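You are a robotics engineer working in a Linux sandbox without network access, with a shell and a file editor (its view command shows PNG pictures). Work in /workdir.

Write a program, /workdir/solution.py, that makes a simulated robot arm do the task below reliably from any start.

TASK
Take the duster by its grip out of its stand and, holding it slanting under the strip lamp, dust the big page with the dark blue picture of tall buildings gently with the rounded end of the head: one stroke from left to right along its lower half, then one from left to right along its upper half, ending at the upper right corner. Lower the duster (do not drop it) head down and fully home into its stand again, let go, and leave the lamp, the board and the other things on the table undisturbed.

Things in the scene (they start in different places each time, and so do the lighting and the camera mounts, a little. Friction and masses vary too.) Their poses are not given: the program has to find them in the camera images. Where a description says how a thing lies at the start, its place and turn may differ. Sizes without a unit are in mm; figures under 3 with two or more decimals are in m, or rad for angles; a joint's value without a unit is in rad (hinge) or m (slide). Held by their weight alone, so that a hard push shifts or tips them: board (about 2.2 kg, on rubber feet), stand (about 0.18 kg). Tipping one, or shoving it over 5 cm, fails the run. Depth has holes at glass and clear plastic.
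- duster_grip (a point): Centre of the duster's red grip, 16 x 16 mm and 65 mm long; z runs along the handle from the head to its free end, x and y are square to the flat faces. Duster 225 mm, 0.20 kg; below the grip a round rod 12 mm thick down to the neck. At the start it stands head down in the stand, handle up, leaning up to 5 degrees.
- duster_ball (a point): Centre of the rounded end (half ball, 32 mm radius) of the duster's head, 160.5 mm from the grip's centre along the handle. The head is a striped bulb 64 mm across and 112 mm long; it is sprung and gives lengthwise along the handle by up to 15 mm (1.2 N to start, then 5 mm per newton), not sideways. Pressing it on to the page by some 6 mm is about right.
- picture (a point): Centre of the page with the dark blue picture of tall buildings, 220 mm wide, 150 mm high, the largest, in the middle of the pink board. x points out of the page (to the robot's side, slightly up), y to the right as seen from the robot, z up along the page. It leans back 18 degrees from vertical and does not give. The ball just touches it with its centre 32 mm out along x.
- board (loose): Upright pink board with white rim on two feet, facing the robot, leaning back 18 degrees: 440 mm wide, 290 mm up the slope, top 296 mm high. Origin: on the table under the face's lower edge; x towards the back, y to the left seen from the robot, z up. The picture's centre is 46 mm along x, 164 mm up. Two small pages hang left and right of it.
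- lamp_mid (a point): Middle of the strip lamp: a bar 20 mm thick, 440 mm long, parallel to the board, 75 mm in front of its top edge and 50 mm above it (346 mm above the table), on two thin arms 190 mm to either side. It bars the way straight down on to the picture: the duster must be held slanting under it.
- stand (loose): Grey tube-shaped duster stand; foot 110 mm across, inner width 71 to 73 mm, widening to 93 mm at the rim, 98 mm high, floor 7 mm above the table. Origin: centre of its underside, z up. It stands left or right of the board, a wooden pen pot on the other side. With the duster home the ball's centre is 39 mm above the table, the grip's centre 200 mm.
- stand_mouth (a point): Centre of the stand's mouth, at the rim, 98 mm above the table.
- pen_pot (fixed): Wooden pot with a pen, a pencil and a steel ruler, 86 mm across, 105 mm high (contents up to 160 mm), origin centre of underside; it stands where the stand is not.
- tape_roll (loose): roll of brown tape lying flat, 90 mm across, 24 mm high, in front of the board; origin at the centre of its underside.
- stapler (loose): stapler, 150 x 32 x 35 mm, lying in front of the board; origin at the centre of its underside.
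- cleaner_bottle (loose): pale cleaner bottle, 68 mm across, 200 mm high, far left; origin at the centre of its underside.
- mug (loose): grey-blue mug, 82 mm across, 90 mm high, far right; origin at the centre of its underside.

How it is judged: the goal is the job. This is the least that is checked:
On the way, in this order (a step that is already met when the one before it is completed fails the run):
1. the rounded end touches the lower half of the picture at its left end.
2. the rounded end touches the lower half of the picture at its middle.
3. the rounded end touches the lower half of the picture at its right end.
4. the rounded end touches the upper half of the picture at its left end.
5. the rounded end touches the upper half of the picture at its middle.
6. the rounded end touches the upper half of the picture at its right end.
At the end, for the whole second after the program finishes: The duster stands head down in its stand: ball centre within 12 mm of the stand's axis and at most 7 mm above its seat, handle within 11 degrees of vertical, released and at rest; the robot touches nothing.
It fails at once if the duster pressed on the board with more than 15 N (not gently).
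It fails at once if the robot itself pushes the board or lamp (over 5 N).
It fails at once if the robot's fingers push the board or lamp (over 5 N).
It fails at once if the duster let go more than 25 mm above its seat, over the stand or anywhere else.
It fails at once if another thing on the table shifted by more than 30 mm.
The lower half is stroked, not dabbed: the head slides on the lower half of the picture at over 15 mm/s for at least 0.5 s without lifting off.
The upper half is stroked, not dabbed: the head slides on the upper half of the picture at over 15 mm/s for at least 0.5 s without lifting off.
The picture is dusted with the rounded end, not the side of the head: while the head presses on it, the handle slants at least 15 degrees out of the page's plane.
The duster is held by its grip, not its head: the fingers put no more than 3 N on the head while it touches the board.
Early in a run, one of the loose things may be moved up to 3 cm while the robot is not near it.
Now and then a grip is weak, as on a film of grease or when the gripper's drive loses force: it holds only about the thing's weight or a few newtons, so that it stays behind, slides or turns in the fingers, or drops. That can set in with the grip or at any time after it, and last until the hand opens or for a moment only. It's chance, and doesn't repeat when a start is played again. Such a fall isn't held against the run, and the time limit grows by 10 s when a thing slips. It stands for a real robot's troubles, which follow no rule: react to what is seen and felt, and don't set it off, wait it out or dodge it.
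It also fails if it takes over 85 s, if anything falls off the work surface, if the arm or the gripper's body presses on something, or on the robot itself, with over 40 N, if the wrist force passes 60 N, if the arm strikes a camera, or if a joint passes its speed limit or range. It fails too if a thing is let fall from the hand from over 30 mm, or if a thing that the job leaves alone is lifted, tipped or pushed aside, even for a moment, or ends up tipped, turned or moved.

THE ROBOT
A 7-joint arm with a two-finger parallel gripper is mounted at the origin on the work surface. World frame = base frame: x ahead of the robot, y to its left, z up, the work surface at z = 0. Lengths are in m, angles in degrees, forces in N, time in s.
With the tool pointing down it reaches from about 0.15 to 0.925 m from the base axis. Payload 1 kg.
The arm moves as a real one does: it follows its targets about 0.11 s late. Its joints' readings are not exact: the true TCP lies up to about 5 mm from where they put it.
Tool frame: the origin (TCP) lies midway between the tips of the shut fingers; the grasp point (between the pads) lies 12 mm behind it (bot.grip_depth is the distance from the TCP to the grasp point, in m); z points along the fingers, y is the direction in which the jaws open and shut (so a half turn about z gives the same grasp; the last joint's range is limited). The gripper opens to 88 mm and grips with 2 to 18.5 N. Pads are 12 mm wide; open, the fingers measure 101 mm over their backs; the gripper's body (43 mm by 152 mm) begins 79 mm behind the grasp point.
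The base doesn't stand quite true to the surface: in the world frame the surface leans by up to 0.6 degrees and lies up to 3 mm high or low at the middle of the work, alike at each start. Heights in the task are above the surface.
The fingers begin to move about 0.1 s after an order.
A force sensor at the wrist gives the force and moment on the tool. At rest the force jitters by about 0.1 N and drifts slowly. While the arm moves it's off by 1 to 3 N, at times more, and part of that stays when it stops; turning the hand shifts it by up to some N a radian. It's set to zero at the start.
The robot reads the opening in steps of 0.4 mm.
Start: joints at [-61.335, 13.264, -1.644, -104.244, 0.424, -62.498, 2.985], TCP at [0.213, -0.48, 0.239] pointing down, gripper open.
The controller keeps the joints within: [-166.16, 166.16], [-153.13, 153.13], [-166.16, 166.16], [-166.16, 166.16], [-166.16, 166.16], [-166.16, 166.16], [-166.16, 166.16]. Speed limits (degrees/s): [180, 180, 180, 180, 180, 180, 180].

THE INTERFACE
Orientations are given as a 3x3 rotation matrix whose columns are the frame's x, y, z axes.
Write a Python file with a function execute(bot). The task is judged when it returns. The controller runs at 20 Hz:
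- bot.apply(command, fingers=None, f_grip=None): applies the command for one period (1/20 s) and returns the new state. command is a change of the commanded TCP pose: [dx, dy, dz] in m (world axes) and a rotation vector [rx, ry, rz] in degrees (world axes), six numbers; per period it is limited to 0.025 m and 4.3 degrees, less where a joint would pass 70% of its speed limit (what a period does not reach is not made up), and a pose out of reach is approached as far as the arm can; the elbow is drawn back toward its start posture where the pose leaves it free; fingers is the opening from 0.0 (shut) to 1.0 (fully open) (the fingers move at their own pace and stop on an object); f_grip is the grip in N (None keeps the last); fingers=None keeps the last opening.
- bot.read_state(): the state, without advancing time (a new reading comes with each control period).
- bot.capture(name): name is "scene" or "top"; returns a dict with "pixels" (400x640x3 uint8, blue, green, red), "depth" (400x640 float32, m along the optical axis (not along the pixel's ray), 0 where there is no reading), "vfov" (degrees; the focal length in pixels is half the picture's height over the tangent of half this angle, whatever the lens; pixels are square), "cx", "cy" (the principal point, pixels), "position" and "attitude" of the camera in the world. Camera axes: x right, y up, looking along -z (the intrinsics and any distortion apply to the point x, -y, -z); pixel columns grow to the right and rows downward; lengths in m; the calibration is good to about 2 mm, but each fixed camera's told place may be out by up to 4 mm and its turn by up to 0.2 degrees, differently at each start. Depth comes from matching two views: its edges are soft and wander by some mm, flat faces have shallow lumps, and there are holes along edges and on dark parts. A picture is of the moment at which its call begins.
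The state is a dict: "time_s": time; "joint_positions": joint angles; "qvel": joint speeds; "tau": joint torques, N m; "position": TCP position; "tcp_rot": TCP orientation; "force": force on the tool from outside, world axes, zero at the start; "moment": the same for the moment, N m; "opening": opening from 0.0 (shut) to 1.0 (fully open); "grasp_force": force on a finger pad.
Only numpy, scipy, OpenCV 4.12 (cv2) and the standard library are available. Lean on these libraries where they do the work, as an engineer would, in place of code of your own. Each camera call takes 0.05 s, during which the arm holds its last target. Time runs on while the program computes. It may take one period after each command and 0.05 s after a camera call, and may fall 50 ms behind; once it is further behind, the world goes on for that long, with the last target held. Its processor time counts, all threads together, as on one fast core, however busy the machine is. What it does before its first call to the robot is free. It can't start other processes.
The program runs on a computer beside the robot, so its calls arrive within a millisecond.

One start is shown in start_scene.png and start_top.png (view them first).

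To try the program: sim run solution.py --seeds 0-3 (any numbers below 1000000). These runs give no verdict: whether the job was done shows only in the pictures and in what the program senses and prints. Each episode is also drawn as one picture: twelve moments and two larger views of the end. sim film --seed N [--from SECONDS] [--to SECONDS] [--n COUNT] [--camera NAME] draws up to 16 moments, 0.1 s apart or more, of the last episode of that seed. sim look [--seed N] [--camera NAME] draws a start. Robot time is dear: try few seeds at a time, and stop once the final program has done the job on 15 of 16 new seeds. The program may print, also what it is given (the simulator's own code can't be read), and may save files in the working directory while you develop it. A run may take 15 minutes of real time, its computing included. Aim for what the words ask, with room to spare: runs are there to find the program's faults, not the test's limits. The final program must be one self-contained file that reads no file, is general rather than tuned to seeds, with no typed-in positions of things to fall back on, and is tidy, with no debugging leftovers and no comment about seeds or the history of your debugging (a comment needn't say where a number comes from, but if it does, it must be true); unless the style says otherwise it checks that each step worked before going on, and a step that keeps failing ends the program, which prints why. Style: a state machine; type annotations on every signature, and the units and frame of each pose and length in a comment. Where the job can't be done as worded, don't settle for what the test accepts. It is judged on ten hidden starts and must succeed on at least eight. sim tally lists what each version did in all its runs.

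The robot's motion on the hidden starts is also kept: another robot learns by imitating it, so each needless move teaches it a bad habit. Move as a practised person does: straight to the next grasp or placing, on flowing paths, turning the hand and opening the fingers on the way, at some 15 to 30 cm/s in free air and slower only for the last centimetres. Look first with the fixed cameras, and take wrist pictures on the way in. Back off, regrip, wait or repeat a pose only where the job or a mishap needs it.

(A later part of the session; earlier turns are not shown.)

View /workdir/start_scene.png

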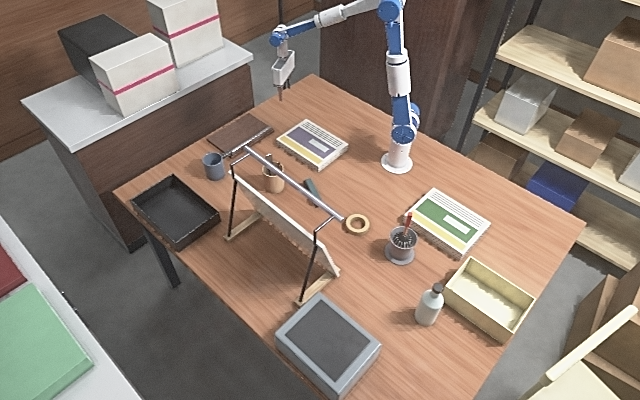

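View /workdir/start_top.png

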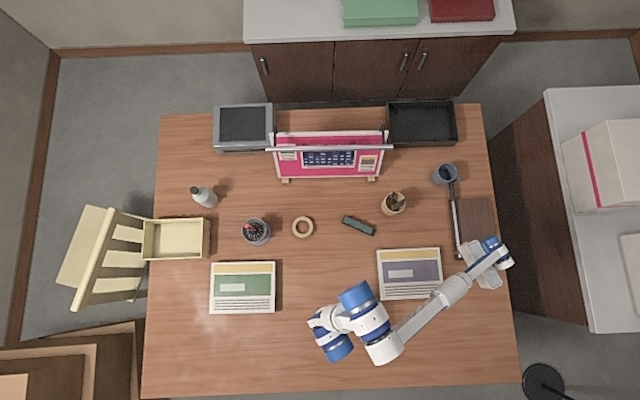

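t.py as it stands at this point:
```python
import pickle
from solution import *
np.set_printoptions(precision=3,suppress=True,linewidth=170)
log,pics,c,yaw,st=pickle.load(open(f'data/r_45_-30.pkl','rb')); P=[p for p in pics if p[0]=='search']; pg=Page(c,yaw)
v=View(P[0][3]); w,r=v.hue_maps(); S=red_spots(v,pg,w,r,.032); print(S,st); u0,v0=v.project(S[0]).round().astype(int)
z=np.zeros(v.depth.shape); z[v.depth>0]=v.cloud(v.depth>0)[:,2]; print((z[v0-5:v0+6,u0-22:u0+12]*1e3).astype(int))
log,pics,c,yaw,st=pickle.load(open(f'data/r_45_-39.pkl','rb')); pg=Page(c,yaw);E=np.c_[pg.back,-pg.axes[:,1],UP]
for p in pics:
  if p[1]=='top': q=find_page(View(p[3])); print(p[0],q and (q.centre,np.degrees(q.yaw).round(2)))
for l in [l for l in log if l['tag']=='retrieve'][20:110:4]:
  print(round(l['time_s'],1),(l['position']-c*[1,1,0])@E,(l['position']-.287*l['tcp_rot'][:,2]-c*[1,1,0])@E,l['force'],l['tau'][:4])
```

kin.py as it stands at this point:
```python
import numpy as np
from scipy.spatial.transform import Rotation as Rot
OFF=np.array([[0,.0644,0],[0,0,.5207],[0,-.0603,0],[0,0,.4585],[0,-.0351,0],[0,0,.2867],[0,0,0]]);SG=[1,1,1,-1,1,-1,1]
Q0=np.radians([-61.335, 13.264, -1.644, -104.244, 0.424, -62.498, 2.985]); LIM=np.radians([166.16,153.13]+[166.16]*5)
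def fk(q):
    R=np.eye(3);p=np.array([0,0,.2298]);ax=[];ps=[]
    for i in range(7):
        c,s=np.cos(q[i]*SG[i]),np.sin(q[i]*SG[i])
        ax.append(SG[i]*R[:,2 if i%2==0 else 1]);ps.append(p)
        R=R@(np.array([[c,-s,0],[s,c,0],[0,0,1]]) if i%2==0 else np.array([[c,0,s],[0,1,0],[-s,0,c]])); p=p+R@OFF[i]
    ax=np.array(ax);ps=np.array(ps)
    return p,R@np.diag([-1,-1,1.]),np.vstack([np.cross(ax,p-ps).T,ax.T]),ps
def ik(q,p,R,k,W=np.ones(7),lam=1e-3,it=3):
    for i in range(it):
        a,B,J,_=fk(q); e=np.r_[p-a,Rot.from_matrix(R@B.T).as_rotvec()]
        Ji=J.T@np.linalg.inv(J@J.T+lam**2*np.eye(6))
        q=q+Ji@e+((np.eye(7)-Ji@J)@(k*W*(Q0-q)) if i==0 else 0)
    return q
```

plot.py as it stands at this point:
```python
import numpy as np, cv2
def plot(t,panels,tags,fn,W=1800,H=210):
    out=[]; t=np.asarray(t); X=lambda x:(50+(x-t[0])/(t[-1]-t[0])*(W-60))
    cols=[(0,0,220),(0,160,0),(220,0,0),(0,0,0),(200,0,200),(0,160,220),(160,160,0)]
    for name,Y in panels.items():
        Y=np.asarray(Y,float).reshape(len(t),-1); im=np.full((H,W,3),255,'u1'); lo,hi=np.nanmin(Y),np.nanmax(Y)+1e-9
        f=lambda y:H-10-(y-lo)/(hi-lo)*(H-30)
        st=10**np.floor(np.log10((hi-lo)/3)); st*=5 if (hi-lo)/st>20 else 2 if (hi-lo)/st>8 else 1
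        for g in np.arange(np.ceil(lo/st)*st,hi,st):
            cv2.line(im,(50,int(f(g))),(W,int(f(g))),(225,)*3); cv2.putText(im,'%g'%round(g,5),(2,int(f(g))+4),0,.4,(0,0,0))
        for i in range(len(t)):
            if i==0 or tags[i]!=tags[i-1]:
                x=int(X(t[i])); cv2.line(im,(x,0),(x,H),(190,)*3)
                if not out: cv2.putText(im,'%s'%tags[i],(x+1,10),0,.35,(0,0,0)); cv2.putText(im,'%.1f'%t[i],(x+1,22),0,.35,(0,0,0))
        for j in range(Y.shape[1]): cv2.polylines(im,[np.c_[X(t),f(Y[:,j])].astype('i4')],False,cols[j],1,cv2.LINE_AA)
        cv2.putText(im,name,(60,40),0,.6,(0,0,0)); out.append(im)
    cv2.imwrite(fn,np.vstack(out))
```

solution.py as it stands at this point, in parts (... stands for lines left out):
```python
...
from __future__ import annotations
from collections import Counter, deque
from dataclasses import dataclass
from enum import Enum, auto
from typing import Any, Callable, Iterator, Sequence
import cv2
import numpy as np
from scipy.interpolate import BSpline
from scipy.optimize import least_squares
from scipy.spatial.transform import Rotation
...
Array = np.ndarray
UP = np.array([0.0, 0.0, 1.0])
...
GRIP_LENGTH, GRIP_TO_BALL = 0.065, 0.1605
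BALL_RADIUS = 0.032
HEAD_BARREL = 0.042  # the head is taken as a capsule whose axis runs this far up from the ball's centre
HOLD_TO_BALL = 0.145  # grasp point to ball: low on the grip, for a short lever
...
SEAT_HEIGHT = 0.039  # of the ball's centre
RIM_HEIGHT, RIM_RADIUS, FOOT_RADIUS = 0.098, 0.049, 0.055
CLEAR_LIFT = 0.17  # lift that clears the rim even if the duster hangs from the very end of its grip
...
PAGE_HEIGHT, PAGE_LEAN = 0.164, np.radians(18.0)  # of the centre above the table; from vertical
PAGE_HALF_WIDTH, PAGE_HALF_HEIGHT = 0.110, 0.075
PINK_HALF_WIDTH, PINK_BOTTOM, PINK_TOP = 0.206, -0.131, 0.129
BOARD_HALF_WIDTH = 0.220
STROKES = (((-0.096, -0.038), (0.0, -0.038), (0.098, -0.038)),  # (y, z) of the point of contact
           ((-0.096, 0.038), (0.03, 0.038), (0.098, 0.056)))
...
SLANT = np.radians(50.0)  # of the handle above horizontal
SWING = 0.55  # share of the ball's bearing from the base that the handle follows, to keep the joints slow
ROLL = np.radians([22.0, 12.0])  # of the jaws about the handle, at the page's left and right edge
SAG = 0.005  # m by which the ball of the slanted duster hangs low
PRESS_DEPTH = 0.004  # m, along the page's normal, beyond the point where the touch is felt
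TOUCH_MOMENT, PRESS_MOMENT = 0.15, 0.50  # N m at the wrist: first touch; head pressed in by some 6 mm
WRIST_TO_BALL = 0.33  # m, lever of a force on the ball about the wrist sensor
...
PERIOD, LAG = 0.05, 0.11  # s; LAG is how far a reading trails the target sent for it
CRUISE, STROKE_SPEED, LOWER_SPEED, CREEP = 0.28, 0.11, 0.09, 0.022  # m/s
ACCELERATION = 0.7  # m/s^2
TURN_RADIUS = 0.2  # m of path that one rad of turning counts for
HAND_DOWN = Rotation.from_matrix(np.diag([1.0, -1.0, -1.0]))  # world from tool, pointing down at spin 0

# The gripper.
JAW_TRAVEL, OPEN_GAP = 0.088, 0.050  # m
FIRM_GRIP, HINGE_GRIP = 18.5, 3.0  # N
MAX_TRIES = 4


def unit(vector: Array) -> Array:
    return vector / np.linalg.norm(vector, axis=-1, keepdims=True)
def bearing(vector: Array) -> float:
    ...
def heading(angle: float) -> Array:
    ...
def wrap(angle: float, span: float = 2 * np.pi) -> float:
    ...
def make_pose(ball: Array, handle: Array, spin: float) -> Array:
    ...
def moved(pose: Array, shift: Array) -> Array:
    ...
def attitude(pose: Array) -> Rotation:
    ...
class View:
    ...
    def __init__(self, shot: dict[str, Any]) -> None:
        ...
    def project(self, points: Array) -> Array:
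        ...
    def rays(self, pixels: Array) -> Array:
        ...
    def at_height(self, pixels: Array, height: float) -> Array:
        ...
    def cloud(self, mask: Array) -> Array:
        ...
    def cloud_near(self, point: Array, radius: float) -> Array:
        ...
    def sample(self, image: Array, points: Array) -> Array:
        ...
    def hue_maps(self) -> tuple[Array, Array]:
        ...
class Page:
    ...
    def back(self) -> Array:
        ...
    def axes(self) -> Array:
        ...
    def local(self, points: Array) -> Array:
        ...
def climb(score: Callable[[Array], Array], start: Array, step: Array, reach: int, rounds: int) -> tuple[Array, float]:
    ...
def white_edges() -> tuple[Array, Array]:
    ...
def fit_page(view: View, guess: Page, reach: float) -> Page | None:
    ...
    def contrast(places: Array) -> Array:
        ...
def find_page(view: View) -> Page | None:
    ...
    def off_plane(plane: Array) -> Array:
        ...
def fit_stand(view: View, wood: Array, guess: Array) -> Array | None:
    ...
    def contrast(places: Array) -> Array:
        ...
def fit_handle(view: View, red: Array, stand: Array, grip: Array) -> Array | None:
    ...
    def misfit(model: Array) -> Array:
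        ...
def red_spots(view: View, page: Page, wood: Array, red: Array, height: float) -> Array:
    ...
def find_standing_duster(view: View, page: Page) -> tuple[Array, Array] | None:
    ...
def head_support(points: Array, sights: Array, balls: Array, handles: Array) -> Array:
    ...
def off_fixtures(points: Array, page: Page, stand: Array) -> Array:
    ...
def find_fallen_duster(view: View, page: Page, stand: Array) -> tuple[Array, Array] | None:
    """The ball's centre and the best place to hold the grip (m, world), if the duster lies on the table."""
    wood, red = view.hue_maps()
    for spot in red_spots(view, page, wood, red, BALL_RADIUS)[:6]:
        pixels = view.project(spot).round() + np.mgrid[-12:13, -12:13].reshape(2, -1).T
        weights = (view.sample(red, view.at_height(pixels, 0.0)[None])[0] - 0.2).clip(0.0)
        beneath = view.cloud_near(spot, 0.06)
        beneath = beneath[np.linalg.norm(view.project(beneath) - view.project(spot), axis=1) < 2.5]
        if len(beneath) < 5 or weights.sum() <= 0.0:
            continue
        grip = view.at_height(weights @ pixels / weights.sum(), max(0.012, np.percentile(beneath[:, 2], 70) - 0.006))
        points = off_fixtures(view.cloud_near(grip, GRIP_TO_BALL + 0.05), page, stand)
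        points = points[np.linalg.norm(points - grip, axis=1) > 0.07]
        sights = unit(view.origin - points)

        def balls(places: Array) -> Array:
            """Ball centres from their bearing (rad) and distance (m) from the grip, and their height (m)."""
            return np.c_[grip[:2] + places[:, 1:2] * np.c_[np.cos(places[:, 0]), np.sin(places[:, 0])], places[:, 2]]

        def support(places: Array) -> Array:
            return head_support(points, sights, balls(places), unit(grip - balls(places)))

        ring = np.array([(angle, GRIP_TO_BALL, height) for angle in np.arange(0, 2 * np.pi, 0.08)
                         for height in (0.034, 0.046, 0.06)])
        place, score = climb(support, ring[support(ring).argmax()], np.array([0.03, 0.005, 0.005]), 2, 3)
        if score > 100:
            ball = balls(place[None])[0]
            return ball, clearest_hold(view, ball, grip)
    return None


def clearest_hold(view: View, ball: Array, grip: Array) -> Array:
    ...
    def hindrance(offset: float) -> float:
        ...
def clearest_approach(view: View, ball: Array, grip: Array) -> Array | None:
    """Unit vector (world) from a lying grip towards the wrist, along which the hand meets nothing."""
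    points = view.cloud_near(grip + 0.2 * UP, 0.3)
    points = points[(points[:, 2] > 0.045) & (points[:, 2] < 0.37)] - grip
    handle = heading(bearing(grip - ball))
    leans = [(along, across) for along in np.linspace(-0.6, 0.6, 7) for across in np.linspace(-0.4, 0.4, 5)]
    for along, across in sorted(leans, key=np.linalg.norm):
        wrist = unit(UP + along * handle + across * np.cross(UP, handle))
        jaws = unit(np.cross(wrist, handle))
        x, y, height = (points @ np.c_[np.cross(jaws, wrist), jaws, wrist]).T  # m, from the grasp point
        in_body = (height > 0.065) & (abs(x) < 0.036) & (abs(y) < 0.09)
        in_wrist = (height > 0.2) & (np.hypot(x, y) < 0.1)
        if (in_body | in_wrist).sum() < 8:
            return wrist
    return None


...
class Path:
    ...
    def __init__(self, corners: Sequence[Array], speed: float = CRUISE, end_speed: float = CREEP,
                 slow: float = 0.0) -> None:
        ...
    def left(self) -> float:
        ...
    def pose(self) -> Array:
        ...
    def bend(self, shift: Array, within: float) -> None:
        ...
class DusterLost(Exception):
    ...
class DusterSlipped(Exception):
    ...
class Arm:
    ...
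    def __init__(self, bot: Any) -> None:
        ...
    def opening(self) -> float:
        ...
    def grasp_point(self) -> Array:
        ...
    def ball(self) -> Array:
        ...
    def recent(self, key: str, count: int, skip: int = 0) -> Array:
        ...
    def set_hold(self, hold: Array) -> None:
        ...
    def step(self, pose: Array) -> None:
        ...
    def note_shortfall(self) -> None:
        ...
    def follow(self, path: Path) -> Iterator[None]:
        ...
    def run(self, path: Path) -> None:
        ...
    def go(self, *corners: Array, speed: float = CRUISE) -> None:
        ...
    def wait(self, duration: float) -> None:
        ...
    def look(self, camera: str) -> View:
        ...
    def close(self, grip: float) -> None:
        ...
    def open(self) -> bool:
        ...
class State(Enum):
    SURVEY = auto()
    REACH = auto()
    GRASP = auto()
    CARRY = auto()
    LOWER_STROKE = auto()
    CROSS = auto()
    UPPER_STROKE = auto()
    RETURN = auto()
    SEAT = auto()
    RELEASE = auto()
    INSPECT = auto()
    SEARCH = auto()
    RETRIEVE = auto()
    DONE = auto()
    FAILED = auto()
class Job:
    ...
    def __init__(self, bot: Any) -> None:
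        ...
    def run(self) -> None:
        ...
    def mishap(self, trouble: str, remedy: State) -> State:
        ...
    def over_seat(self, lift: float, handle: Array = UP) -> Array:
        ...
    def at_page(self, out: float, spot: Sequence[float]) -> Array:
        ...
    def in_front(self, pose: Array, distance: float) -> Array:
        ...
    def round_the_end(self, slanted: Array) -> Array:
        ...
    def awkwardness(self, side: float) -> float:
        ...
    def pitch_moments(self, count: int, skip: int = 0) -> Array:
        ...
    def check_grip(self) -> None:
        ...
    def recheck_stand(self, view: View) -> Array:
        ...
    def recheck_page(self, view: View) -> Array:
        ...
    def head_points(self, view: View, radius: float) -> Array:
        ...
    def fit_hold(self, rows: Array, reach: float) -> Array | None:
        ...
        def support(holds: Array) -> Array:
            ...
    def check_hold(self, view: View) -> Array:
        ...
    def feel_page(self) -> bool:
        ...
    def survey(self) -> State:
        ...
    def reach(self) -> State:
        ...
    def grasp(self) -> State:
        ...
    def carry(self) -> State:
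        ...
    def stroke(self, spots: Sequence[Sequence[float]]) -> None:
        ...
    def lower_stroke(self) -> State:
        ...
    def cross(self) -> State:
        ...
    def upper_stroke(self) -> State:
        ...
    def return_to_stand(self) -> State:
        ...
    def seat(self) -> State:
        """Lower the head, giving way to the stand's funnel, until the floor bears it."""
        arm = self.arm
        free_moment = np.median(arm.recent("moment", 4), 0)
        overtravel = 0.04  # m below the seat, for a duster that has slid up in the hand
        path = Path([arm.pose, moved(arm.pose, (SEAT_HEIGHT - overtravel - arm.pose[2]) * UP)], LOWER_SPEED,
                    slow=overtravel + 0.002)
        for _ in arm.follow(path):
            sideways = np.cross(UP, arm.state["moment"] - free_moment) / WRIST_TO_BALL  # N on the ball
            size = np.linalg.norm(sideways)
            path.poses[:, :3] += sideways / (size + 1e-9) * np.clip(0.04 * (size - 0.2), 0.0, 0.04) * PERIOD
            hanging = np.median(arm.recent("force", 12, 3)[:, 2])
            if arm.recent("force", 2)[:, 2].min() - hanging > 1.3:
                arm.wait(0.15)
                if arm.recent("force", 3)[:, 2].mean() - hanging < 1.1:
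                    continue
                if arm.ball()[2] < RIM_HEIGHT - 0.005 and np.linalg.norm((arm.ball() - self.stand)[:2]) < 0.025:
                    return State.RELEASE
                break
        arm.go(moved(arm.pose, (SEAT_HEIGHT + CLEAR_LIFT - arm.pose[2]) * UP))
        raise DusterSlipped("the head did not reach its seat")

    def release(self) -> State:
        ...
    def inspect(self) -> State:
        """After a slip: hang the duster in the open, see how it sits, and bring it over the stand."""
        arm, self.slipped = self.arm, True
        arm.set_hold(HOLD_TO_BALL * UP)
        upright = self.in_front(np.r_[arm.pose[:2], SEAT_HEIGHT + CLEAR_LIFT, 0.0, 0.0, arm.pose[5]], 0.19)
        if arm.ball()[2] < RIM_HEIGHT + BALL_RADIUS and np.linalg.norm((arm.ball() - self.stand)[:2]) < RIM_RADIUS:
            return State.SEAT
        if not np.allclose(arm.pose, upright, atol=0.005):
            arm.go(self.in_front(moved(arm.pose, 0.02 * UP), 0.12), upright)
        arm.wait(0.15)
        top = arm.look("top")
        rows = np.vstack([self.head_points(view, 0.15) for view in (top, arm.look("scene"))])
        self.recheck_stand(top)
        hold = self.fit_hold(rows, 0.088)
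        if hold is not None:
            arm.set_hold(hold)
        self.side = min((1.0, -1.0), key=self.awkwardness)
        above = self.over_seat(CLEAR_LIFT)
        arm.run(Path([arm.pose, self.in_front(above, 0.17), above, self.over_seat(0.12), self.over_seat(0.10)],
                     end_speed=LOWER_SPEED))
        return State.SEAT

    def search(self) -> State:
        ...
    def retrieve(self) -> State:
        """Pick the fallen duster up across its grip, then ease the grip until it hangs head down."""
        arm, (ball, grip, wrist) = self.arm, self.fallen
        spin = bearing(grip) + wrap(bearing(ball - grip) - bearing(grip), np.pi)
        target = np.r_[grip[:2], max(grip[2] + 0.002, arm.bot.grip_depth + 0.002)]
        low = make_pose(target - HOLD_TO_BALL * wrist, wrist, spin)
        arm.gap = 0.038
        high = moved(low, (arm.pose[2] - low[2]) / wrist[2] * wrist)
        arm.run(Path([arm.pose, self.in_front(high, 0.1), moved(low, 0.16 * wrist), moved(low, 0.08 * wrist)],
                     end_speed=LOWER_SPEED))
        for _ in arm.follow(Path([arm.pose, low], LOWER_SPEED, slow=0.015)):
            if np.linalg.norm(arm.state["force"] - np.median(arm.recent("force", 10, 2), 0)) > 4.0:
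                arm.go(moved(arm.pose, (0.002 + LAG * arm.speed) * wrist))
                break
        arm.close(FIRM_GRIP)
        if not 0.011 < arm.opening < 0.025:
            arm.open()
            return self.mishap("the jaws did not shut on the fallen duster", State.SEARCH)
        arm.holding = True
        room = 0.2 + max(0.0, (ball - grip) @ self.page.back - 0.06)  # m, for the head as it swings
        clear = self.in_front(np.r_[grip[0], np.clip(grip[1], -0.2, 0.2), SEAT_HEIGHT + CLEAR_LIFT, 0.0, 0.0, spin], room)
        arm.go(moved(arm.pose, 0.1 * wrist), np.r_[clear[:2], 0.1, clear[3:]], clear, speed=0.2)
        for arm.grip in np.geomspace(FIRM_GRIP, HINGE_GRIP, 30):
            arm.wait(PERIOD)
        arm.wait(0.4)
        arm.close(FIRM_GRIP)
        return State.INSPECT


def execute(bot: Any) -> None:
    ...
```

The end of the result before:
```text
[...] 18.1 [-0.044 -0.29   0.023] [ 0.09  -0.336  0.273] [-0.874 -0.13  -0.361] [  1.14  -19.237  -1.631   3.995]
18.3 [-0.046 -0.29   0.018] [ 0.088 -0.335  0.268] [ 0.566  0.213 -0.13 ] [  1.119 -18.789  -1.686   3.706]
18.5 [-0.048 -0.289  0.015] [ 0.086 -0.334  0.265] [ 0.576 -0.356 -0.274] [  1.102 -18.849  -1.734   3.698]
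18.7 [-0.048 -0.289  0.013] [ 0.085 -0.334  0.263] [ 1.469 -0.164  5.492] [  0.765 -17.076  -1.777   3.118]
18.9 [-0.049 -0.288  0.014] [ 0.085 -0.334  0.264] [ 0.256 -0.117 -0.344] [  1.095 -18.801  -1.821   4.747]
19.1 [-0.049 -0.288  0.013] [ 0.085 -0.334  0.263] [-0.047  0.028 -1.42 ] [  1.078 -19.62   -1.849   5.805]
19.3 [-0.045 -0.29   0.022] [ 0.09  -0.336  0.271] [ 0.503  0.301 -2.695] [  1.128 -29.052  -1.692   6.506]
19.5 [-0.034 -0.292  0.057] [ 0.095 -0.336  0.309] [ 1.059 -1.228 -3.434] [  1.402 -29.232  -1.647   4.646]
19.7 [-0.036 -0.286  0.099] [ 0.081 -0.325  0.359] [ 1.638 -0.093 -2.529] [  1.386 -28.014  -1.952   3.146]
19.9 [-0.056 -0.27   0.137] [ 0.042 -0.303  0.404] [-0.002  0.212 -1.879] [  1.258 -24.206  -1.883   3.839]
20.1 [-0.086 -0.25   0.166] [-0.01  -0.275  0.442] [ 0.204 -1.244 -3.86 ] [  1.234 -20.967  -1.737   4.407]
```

```bash
cd /workdir; cp data/r_45_-39.pkl data/fall/r_end.pkl; python3 - <<'E'
s=open('solution.py').read()
def rep(a,b):
    global s
    assert s.count(a)==1,a
    s=s.replace(a,b)
rep("beneath = view.cloud_near(spot, 0.06)","beneath = view.cloud_near(spot, 0.2)")
rep('''        ring = np.array([(angle, GRIP_TO_BALL, height) for angle in np.arange(0, 2 * np.pi, 0.08)
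                         for height in (0.034, 0.046, 0.06)])
''','''        ring = np.array([(angle, np.sqrt(max(GRIP_TO_BALL ** 2 - (grip[2] - height) ** 2, 0.0)), height)
                         for angle in np.arange(0, 2 * np.pi, 0.08) for height in (0.034, 0.046, 0.06)])
''')
rep('''        if (in_body | in_wrist).sum() < 8:
''','''        forearm = unit(UP - heading(bearing(grip)))  # roughly, from the wrist towards the elbow
        from_wrist = points - WRIST_TO_GRASP * wrist
        in_forearm = (from_wrist @ forearm > 0.0) & (np.linalg.norm(np.cross(from_wrist, forearm), axis=1) < 0.07)
        if (in_body | in_wrist | in_forearm).sum() < 8:
''')
rep('''JAW_TRAVEL, OPEN_GAP''','''WRIST_TO_GRASP = 0.275  # m, from the wrist's bending joint to the grasp point
JAW_TRAVEL, OPEN_GAP''')
rep("self.in_front(high, 0.1), moved","self.in_front(high, 0.2), moved")
a=s.index("        room = 0.2 +"); b=s.index("        for arm.grip in")
s=s[:a]+'''        room = 0.2 + max(0.0, (ball - grip) @ self.page.back - 0.06)  # m, for the head as it swings
        risen = moved(low, 0.14 * wrist)
        clear = self.in_front(np.r_[grip[0], np.clip(grip[1], -0.2, 0.2), SEAT_HEIGHT + CLEAR_LIFT, 0.0, 0.0, spin], room)
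        arm.go(risen, self.in_front(risen, room + 0.04), clear, speed=0.2)
'''+s[b:]
rep('''        for arm.grip in np.geomspace(FIRM_GRIP, HINGE_GRIP, 30):
''','''        for force in np.geomspace(FIRM_GRIP, HINGE_GRIP, 30):
            arm.grip = float(force)
''')
rep('''< RIM_RADIUS:
            return State.SEAT
''','''< RIM_RADIUS:
            arm.wait(0.6)  # the head is still in the stand: take fresh readings at rest and put it straight back
            return State.SEAT
''')
rep("hanging = np.median(arm.recent(\"force\", 12, 3)[:, 2])","hanging = np.median(arm.recent(\"force\", 9, 3)[:, 2])")
open('solution.py','w').write(s)
E
cat > t.py <<'E'
import pickle,time
from solution import *
np.set_printoptions(precision=3,suppress=True,linewidth=150)
for n in ('45_-39','45_-30','45_29','53_27','rim','end'):
  log,pics,c,yaw,st=pickle.load(open(f'data/fall/r_{n}.pkl','rb')); S=[p for p in pics if p[0]=='search']; v=View((S[0] if S else pics[-2])[3]); pg=find_page(v)
  t=time.process_time(); r=find_fallen_duster(v,pg,st); print(n,find_standing_duster(v,pg),r,clearest_approach(v,*r),time.process_time()-t)
E
python3 t.py
```

```text
45_-39 None (array([ 0.458, -0.182,  0.039]), array([ 0.527, -0.316,  0.015])) [ 0.512 -0.282  0.811] 0.06652266200000001
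45_-30 None (array([ 0.275, -0.08 ,  0.038]), array([0.219, 0.048, 0.02 ])) [0. 0. 1.] 0.08675180300000007
45_29 None (array([ 0.525, -0.094,  0.034]), array([ 0.415, -0.184,  0.042])) [0. 0. 1.] 0.08050851399999992
53_27 None (array([0.505, 0.042, 0.034]), array([ 0.406, -0.061,  0.04 ])) [0. 0. 1.] 0.057519267999999846
rim None (array([ 0.423, -0.166,  0.03 ]), array([ 0.411, -0.285,  0.11 ])) [0. 0. 1.] 0.04063657200000015
end None (array([ 0.458, -0.176,  0.038]), array([ 0.525, -0.311,  0.014])) [ 0.507 -0.292  0.811] 0.05562485500000003
```

```bash
cd /workdir; rm data/r_*; python3 mk.py; sim run dev.py --seeds 10-17 | grep -v drawn
```

```text
seed 10: ran (19.15 s)
  peaks (forces smoothed over 0.04 s; joint_speed as a share of its limit): {'wrist_N': 3.54, 'joint_speed': 0.36}
  printed:
    The page is dusted and the duster is back in its stand.
    key 49_-42 fault None lean 0.5 | gap 21.1 | page@carry [6. 1. 0.] | hold [ 4.  6. -1.] | touch -9.1 | hold [12.  7.  6.] | touch -8.7 | hold [6. 7. 1.] | seat [ 0.4 -1.2 -1.7] | clear lamp 0.033 return_to_stand board 0.110 carry qmax [ 61.  30.  48. 142.  21.  77. 130.]
seed 11: ran (21.35 s)
  peaks (forces smoothed over 0.04 s; joint_speed as a share of its limit): {'wrist_N': 3.61, 'joint_speed': 0.31}
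  printed:
    The page is dusted and the duster is back in its stand.
    key 48_28 fault None lean 0.4 | page@grasp [-8. 26.  0.] | gap 21.1 | hold [ -3. -10.  -4.] | touch -10.7 | hold [-3. -8. -3.] | touch -11.5 | hold [ 0. -6. -6.] | seat [ 0.6  0.  -2.8] | clear lamp 0.030 return_to_stand board 0.100 return_to_stand qmax [ 61.  32.  31. 146.  33.  73.  77.]
seed 12: ran (20.85 s)
  peaks (forces smoothed over 0.04 s; joint_speed as a share of its limit): {'wrist_N': 3.74, 'joint_speed': 0.32}
  printed:
    The page is dusted and the duster is back in its stand.
    key 44_32 fault None lean 0.5 | page@grasp [-13.   9.   0.] | gap 20.7 | hold [-3. -6. -1.] | touch -7.6 | hold [-1. -6.  1.] | touch -7.3 | hold [-3. -8.  0.] | seat [ 0.7  0.1 -2.7] | clear lamp 0.034 return_to_stand board 0.124 carry qmax [ 61.  20.  27. 136.  46.  73.  70.]
seed 13: ran (21.35 s)
  peaks (forces smoothed over 0.04 s; joint_speed as a share of its limit): {'wrist_N': 3.54, 'joint_speed': 0.39}
  printed:
    The page is dusted and the duster is back in its stand.
    key 54_32 fault None lean 0.7 | page@grasp [-5. -3.  0.] | gap 17.7 | hold [-1. -4. -1.] | touch -5.1 | hold [ 4. -8. -3.] | touch -4.9 | hold [ 0. -4. -4.] | seat [ 0.6  0.  -2.7] | clear lamp 0.036 return_to_stand board 0.114 carry qmax [ 61.  25.  27. 134.  27.  76.  94.]
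seed 14: ran (20.7 s)
  peaks (forces smoothed over 0.04 s; joint_speed as a share of its limit): {'wrist_N': 3.87, 'joint_speed': 0.35}
  printed:
    The page is dusted and the duster is back in its stand.
    key 36_30 fault None lean 0.7 | page@grasp [21. -4.  0.] | gap 17.7 | hold [-6. -6. -3.] | touch -10.4 | hold [  1. -11.  -7.] | touch -11.2 | hold [  3. -11.  -6.] | seat [ 2.1 -1.6 -2.9] | clear lamp 0.031 return_to_stand board 0.118 carry qmax [ 61.  29.  26. 143.  39.  72.  71.]
seed 15: ran (18.25 s)
  peaks (forces smoothed over 0.04 s; joint_speed as a share of its limit): {'wrist_N': 3.52, 'joint_speed': 0.52}
  printed:
    The page is dusted and the duster is back in its stand.
    key 42_-23 fault None lean 1.2 | gap 21.1 | page@carry [22. 15.  0.] | hold [ 3.  6. -1.] | touch -6.2 | hold [1. 8. 1.] | touch -6.8 | hold [1. 6. 1.] | seat [ 0.5 -0.9 -2.8] | clear lamp 0.034 return_to_stand board 0.135 return_to_stand qmax [ 61.  17.  60. 136.  42.  73. 163.]
seed 16: ran (18.4 s)
  peaks (forces smoothed over 0.04 s; joint_speed as a share of its limit): {'wrist_N': 3.38, 'joint_speed': 0.37}
  printed:
    The page is dusted and the duster is back in its stand.
    key 44_-28 fault None lean 0.8 | page@grasp [-6.  5.  0.] | gap 19.6 | hold [7. 3. 0.] | touch -7.3 | hold [6. 4. 0.] | touch -7.8 | hold [ 3.  6. -1.] | seat [ 0.6 -1.  -2.8] | clear lamp 0.033 return_to_stand board 0.121 carry qmax [ 61.  18.  48. 135.  38.  73. 157.]
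seed 17: ran (22.7 s)
  peaks (forces smoothed over 0.04 s; joint_speed as a share of its limit): {'wrist_N': 3.6, 'joint_speed': 0.3}
  printed:
    The page is dusted and the duster is back in its stand.
    key 45_41 fault None lean 1.0 | page@grasp [1. 5. 0.] | gap 21.5 | hold [-3. -6.  0.] | touch -11.7 | hold [ -1. -10.  -3.] | touch -12.3 | hold [ -1. -12.  -4.] | seat [ 0.3 -0.1 -3. ] | clear lamp 0.029 return_to_stand board 0.107 carry qmax [ 61.  33.  41. 146.  37.  76.  84.]
8 run
```

```bash
cd /workdir; cat > sweep.py <<'E'
import pickle,glob,solution as S
from solution import *
from kin import fk,ik,Q0
from multiprocessing import Pool
np.set_printoptions(precision=0,suppress=True,linewidth=170)
class Bot:
    grip_depth=.0115
    def __init__(s): s.q=Q0.copy(); s.t=0; s.p,s.R=fk(s.q)[:2]; s.h=[s.q]*3; s.log=[]
    def read_state(s):
        p,R=fk(s.h[-3])[:2]; return dict(time_s=s.t,position=p,tcp_rot=R,qvel=np.degrees(s.h[-2]-s.h[-3])*20,opening=.2,force=np.zeros(3),moment=np.zeros(3),grasp_force=18.)
    def apply(s,c,**k):
        s.p=s.p+c[:3]; s.R=Rotation.from_rotvec(c[3:],degrees=True).as_matrix()@s.R; s.q=ik(s.q,s.p,s.R,K,it=2); s.h.append(s.q); s.t+=.05; return s.read_state()
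    def capture(s,n): s.t+=.05
K=.002
class J(Job):
    def recheck_stand(s,v): return np.zeros(3)
    recheck_page=check_hold=recheck_stand
    def feel_page(s): s.touch_at=-.007; return s.page.local(s.arm.ball())[0]-.032<-.007
    def pitch_moments(s,c,k=0): return np.full(c,.5)
    def over_seat(s,*a):
        if FORCE: s.side=1.
        return Job.over_seat(s,*a)
S.View=lambda x:None
def run(a):
    global FORCE
    (c,yaw,st),sw,sl,FORCE=a; S.SWING=sw; S.SLANT=np.radians(sl); b=Bot(); j=J(b); j.page=Page(c,yaw); j.stand=st; j.handle=UP
    for f in 'reach carry lower_stroke cross upper_stroke return_to_stand'.split(): getattr(j,f)()
    Q=np.degrees(b.h); return np.r_[abs(Q).max(0),abs(np.diff(Q,axis=0)).max()*20,abs(np.diff(Q,axis=0)).sum(),b.t]
real=[]
for f in sorted(glob.glob('data/r_*')):
    log,pics,c,yaw,st=pickle.load(open(f,'rb')); real.append((c,yaw,st))
    print(f,c[:2]*1e3,round(np.degrees(yaw)),Page(c,yaw).local(st+.164*UP)[:2]*1e3,np.abs([l['joint_positions'] for l in log]).max(0),run((real[-1],.55,50,0)))
r=np.random.default_rng(0); lay={1:[],-1:[]}
for side in lay:
  for i in range(24):
    pg=Page(np.array([r.uniform(.52,.71),r.uniform(-.15,.15),.164]),r.uniform(-.15,.15)); st=pg.centre*[1,1,0]+pg.back*r.uniform(-.22,.02)-side*pg.axes[:,1]*r.uniform(.28,.42); lay[side].append((pg.centre,pg.yaw,st))
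with Pool(4) as p:
  for sw in (.55,.8,1):
   for sl in (50,53):
    for side,force in ((-1,0),(-1,1),(1,0)):
      o=np.array(p.map(run,[(l,sw,sl,force) for l in lay[side]])); print(sw,sl,side,force,o[:,:8].max(0),o[:,8].mean().round(),o[:,9].mean().round(1),'q7>160:',(o[:,6]>160).sum())
E
OMP_NUM_THREADS=1 OPENBLAS_NUM_THREADS=1 python3 sweep.py
```

```text
data/r_36_30.pkl [579.  82.] 5 [ 191. -239.] [ 61.  29.  26. 143.  39.  72.  71.] [  61.   32.   56.  143.   12.   72.   85.   66. 1157.   16.]
data/r_42_-23.pkl [712.  -1.] 2 [285. 219.] [ 61.  17.  60. 136.  42.  73. 163.] [  80.   20.   91.  135.   37.   72.  128.  125. 1151.   14.]
data/r_44_-28.pkl [697. -52.] -2 [240. 240.] [ 61.  18.  48. 135.  38.  73. 157.] [  71.   19.   82.  136.   34.   73.  130.   87. 1117.   14.]
data/r_44_32.pkl [661.   7.] -6 [ 236. -287.] [ 61.  20.  27. 136.  46.  73.  70.] [  61.   25.   76.  138.   31.   74.   85.   70. 1354.   16.]
data/r_45_41.pkl [544. -86.] -2 [ 105. -491.] [ 61.  33.  41. 146.  37.  76.  84.] [  61.   34.   66.  146.   24.   78.   89.   59. 1427.   18.]
data/r_48_28.pkl [550. -79.] -6 [ 104. -347.] [ 61.  32.  31. 146.  33.  73.  77.] [  61.   33.   54.  146.   16.   74.   83.   54. 1208.   16.]
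data/r_49_-42.pkl [605. -43.] -5 [ 84. 389.] [ 61.  30.  48. 142.  21.  77. 130.] [  61.   30.   56.  142.   30.   77.  102.   68. 1060.   14.]
data/r_54_32.pkl [692. -55.] -2 [ 156. -368.] [ 61.  25.  27. 134.  27.  76.  94.] [  99.   27.  128.  136.   34.   77.  101.  269. 1524.   17.]
0.55 50 -1 0 [ 75.  49.  93. 146.  48.  94. 145.  92.] 1119.0 14.6 q7>160: 0
0.55 50 -1 1 [ 90.  48.  93. 146.  62.  94. 138.  90.] 1223.0 15.6 q7>160: 0
0.55 50 1 0 [ 900188.  388501.  531570.  428302.  887713.  394735. 1367138. 8342628.] 1060989.0 17.4 q7>160: 1
0.55 53 -1 0 [ 66.  49.  94. 144.  42.  94. 158.  84.] 1091.0 14.6 q7>160: 0
0.55 53 -1 1 [ 89.  48.  94. 144.  55.  95. 136.  91.] 1199.0 15.6 q7>160: 0
0.55 53 1 0 [  448558.   234865.   648612.   261328.   433454.   175978.   528660. 11258912.] 950604.0 17.3 q7>160: 1
0.8 50 -1 0 [ 73.  49.  88. 146.  50.  94. 137. 109.] 1080.0 14.7 q7>160: 0
0.8 50 -1 1 [129.  48. 121. 146.  62.  95. 140. 481.] 1206.0 15.7 q7>160: 0
0.8 50 1 0 [ 389262.  194767.  377816.  280423.  388712.  171325.  321533. 6536936.] 793761.0 17.4 q7>160: 1
0.8 53 -1 0 [ 61.  49.  84. 144.  43.  94. 150.  86.] 1052.0 14.6 q7>160: 0
0.8 53 -1 1 [ 94.  48.  91. 143.  56.  95. 138. 137.] 1182.0 15.7 q7>160: 0
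0.8 53 1 0 [ 413720.  344491.  346947.  239632.  317086.  317787.  623971. 6752242.] 885625.0 17.4 q7>160: 1
1 50 -1 0 [ 73.  49.  76. 145.  51.  94. 142. 116.] 1083.0 14.7 q7>160: 0
1 50 -1 1 [118.  48. 108. 145.  63.  95. 142. 125.] 1198.0 15.8 q7>160: 0
1 50 1 0 [  1419.   1592.   4031.   2318.   8697.   1179.   4987. 159135.] 2799.0 17.1 q7>160: 1
1 53 -1 0 [ 64.  49.  72. 143.  44.  94. 133.  84.] 1036.0 14.7 q7>160: 0
1 53 -1 1 [126.  48. 119. 143.  56.  95. 140. 299.] 1186.0 15.8 q7>160: 0
multiprocessing.pool.RemoteTraceback: 
"""
Traceback (most recent call last):
  File "/workdir/sweep.py", line 27, in run
    for f in 'reach carry lower_stroke cross upper_stroke return_to_stand'.split(): getattr(j,f)()
                                                                                    ~~~~~~~~~~~~^^
  File "/workdir/solution.py", line 827, in cross
    raise DusterSlipped("the head did not meet the page")
solution.DusterSlipped: the head did not meet the page
"""

The above exception was the direct cause of the following exception:

Traceback (most recent call last):
  File "/workdir/sweep.py", line 41, in <module>
    o=np.array(p.map(run,[(l,sw,sl,force) for l in lay[side]])); print(sw,sl,side,force,o[:,:8].max(0),o[:,8].mean().round(),o[:,9].mean().round(1),'q7>160:',(o[:,6]>160).sum())
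               ~~~~~^^^^^^^^^^^^^^^^^^^^^^^^^^^^^^^^^^^^^^^^^^
solution.DusterSlipped: the head did not meet the page
```

```bash
cd /workdir; wc -l solution.py; cat > t.py <<'E'
import pickle,glob
from kin import *
from plot import plot
np.set_printoptions(precision=4,suppress=True,linewidth=170)
X=[];Y=[];D=[];mv=[]
for f in sorted(glob.glob('data/r_*')):
    log=pickle.load(open(f,'rb'))[0]; Q=np.radians([l['joint_positions'] for l in log])
    if '42_-23' in f: plot([l['time_s'] for l in log],dict(q=np.degrees(Q)),[l['tag'] for l in log],'p.png',H=600)
    for i in range(0,len(Q)-2,2):
        q=Q[i+1]; dq=(Q[i+2]-Q[i])/2; J=fk(q)[2]; n=np.linalg.svd(J)[2][-1]
        X.append(n*(Q0-q)); D.append(n*dq); Y.append(n@dq); mv.append(np.linalg.norm(dq))
X,Y,D,mv=map(np.array,(X,Y,D,mv)); print(Y.std())
for name,A in dict(k=X,kmv=X*mv[:,None],W=D[:,1:],both=np.c_[X,D[:,1:]],s=X.sum(1,keepdims=True),smv=(X.sum(1)*mv)[:,None]).items():
    c=np.linalg.lstsq(A,Y,rcond=1e-4)[0] if name not in('W','both') else np.linalg.lstsq(A,-D[:,0],rcond=1e-4)[0]
    print(name,c,(A@c-(Y if name not in('W','both') else -D[:,0])).std())
E
python3 t.py
```

View /workdir/p.png

```text
961 solution.py
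0.007780813427137901
k [-0.0006  0.0799  0.0279  0.01    0.0462  0.0582  0.    ] 0.0017509334341390423
kmv [-0.0468  0.8887  0.7158  1.1939  1.8191  3.5679  0.0372] 0.003475162702587343
W [ 0.3632  0.2845  0.2332  0.3597 -2.4636  0.348 ] 0.006251496846744818
both [ 0.0005 -0.0814 -0.0275 -0.0101 -0.0459 -0.0567 -0.      0.8631  0.9614  0.923   1.0151  1.0256  0.9654] 0.0017362436130875095
s [-0.0048] 0.007147778774645296
smv [-0.0983] 0.007367382405422832
```

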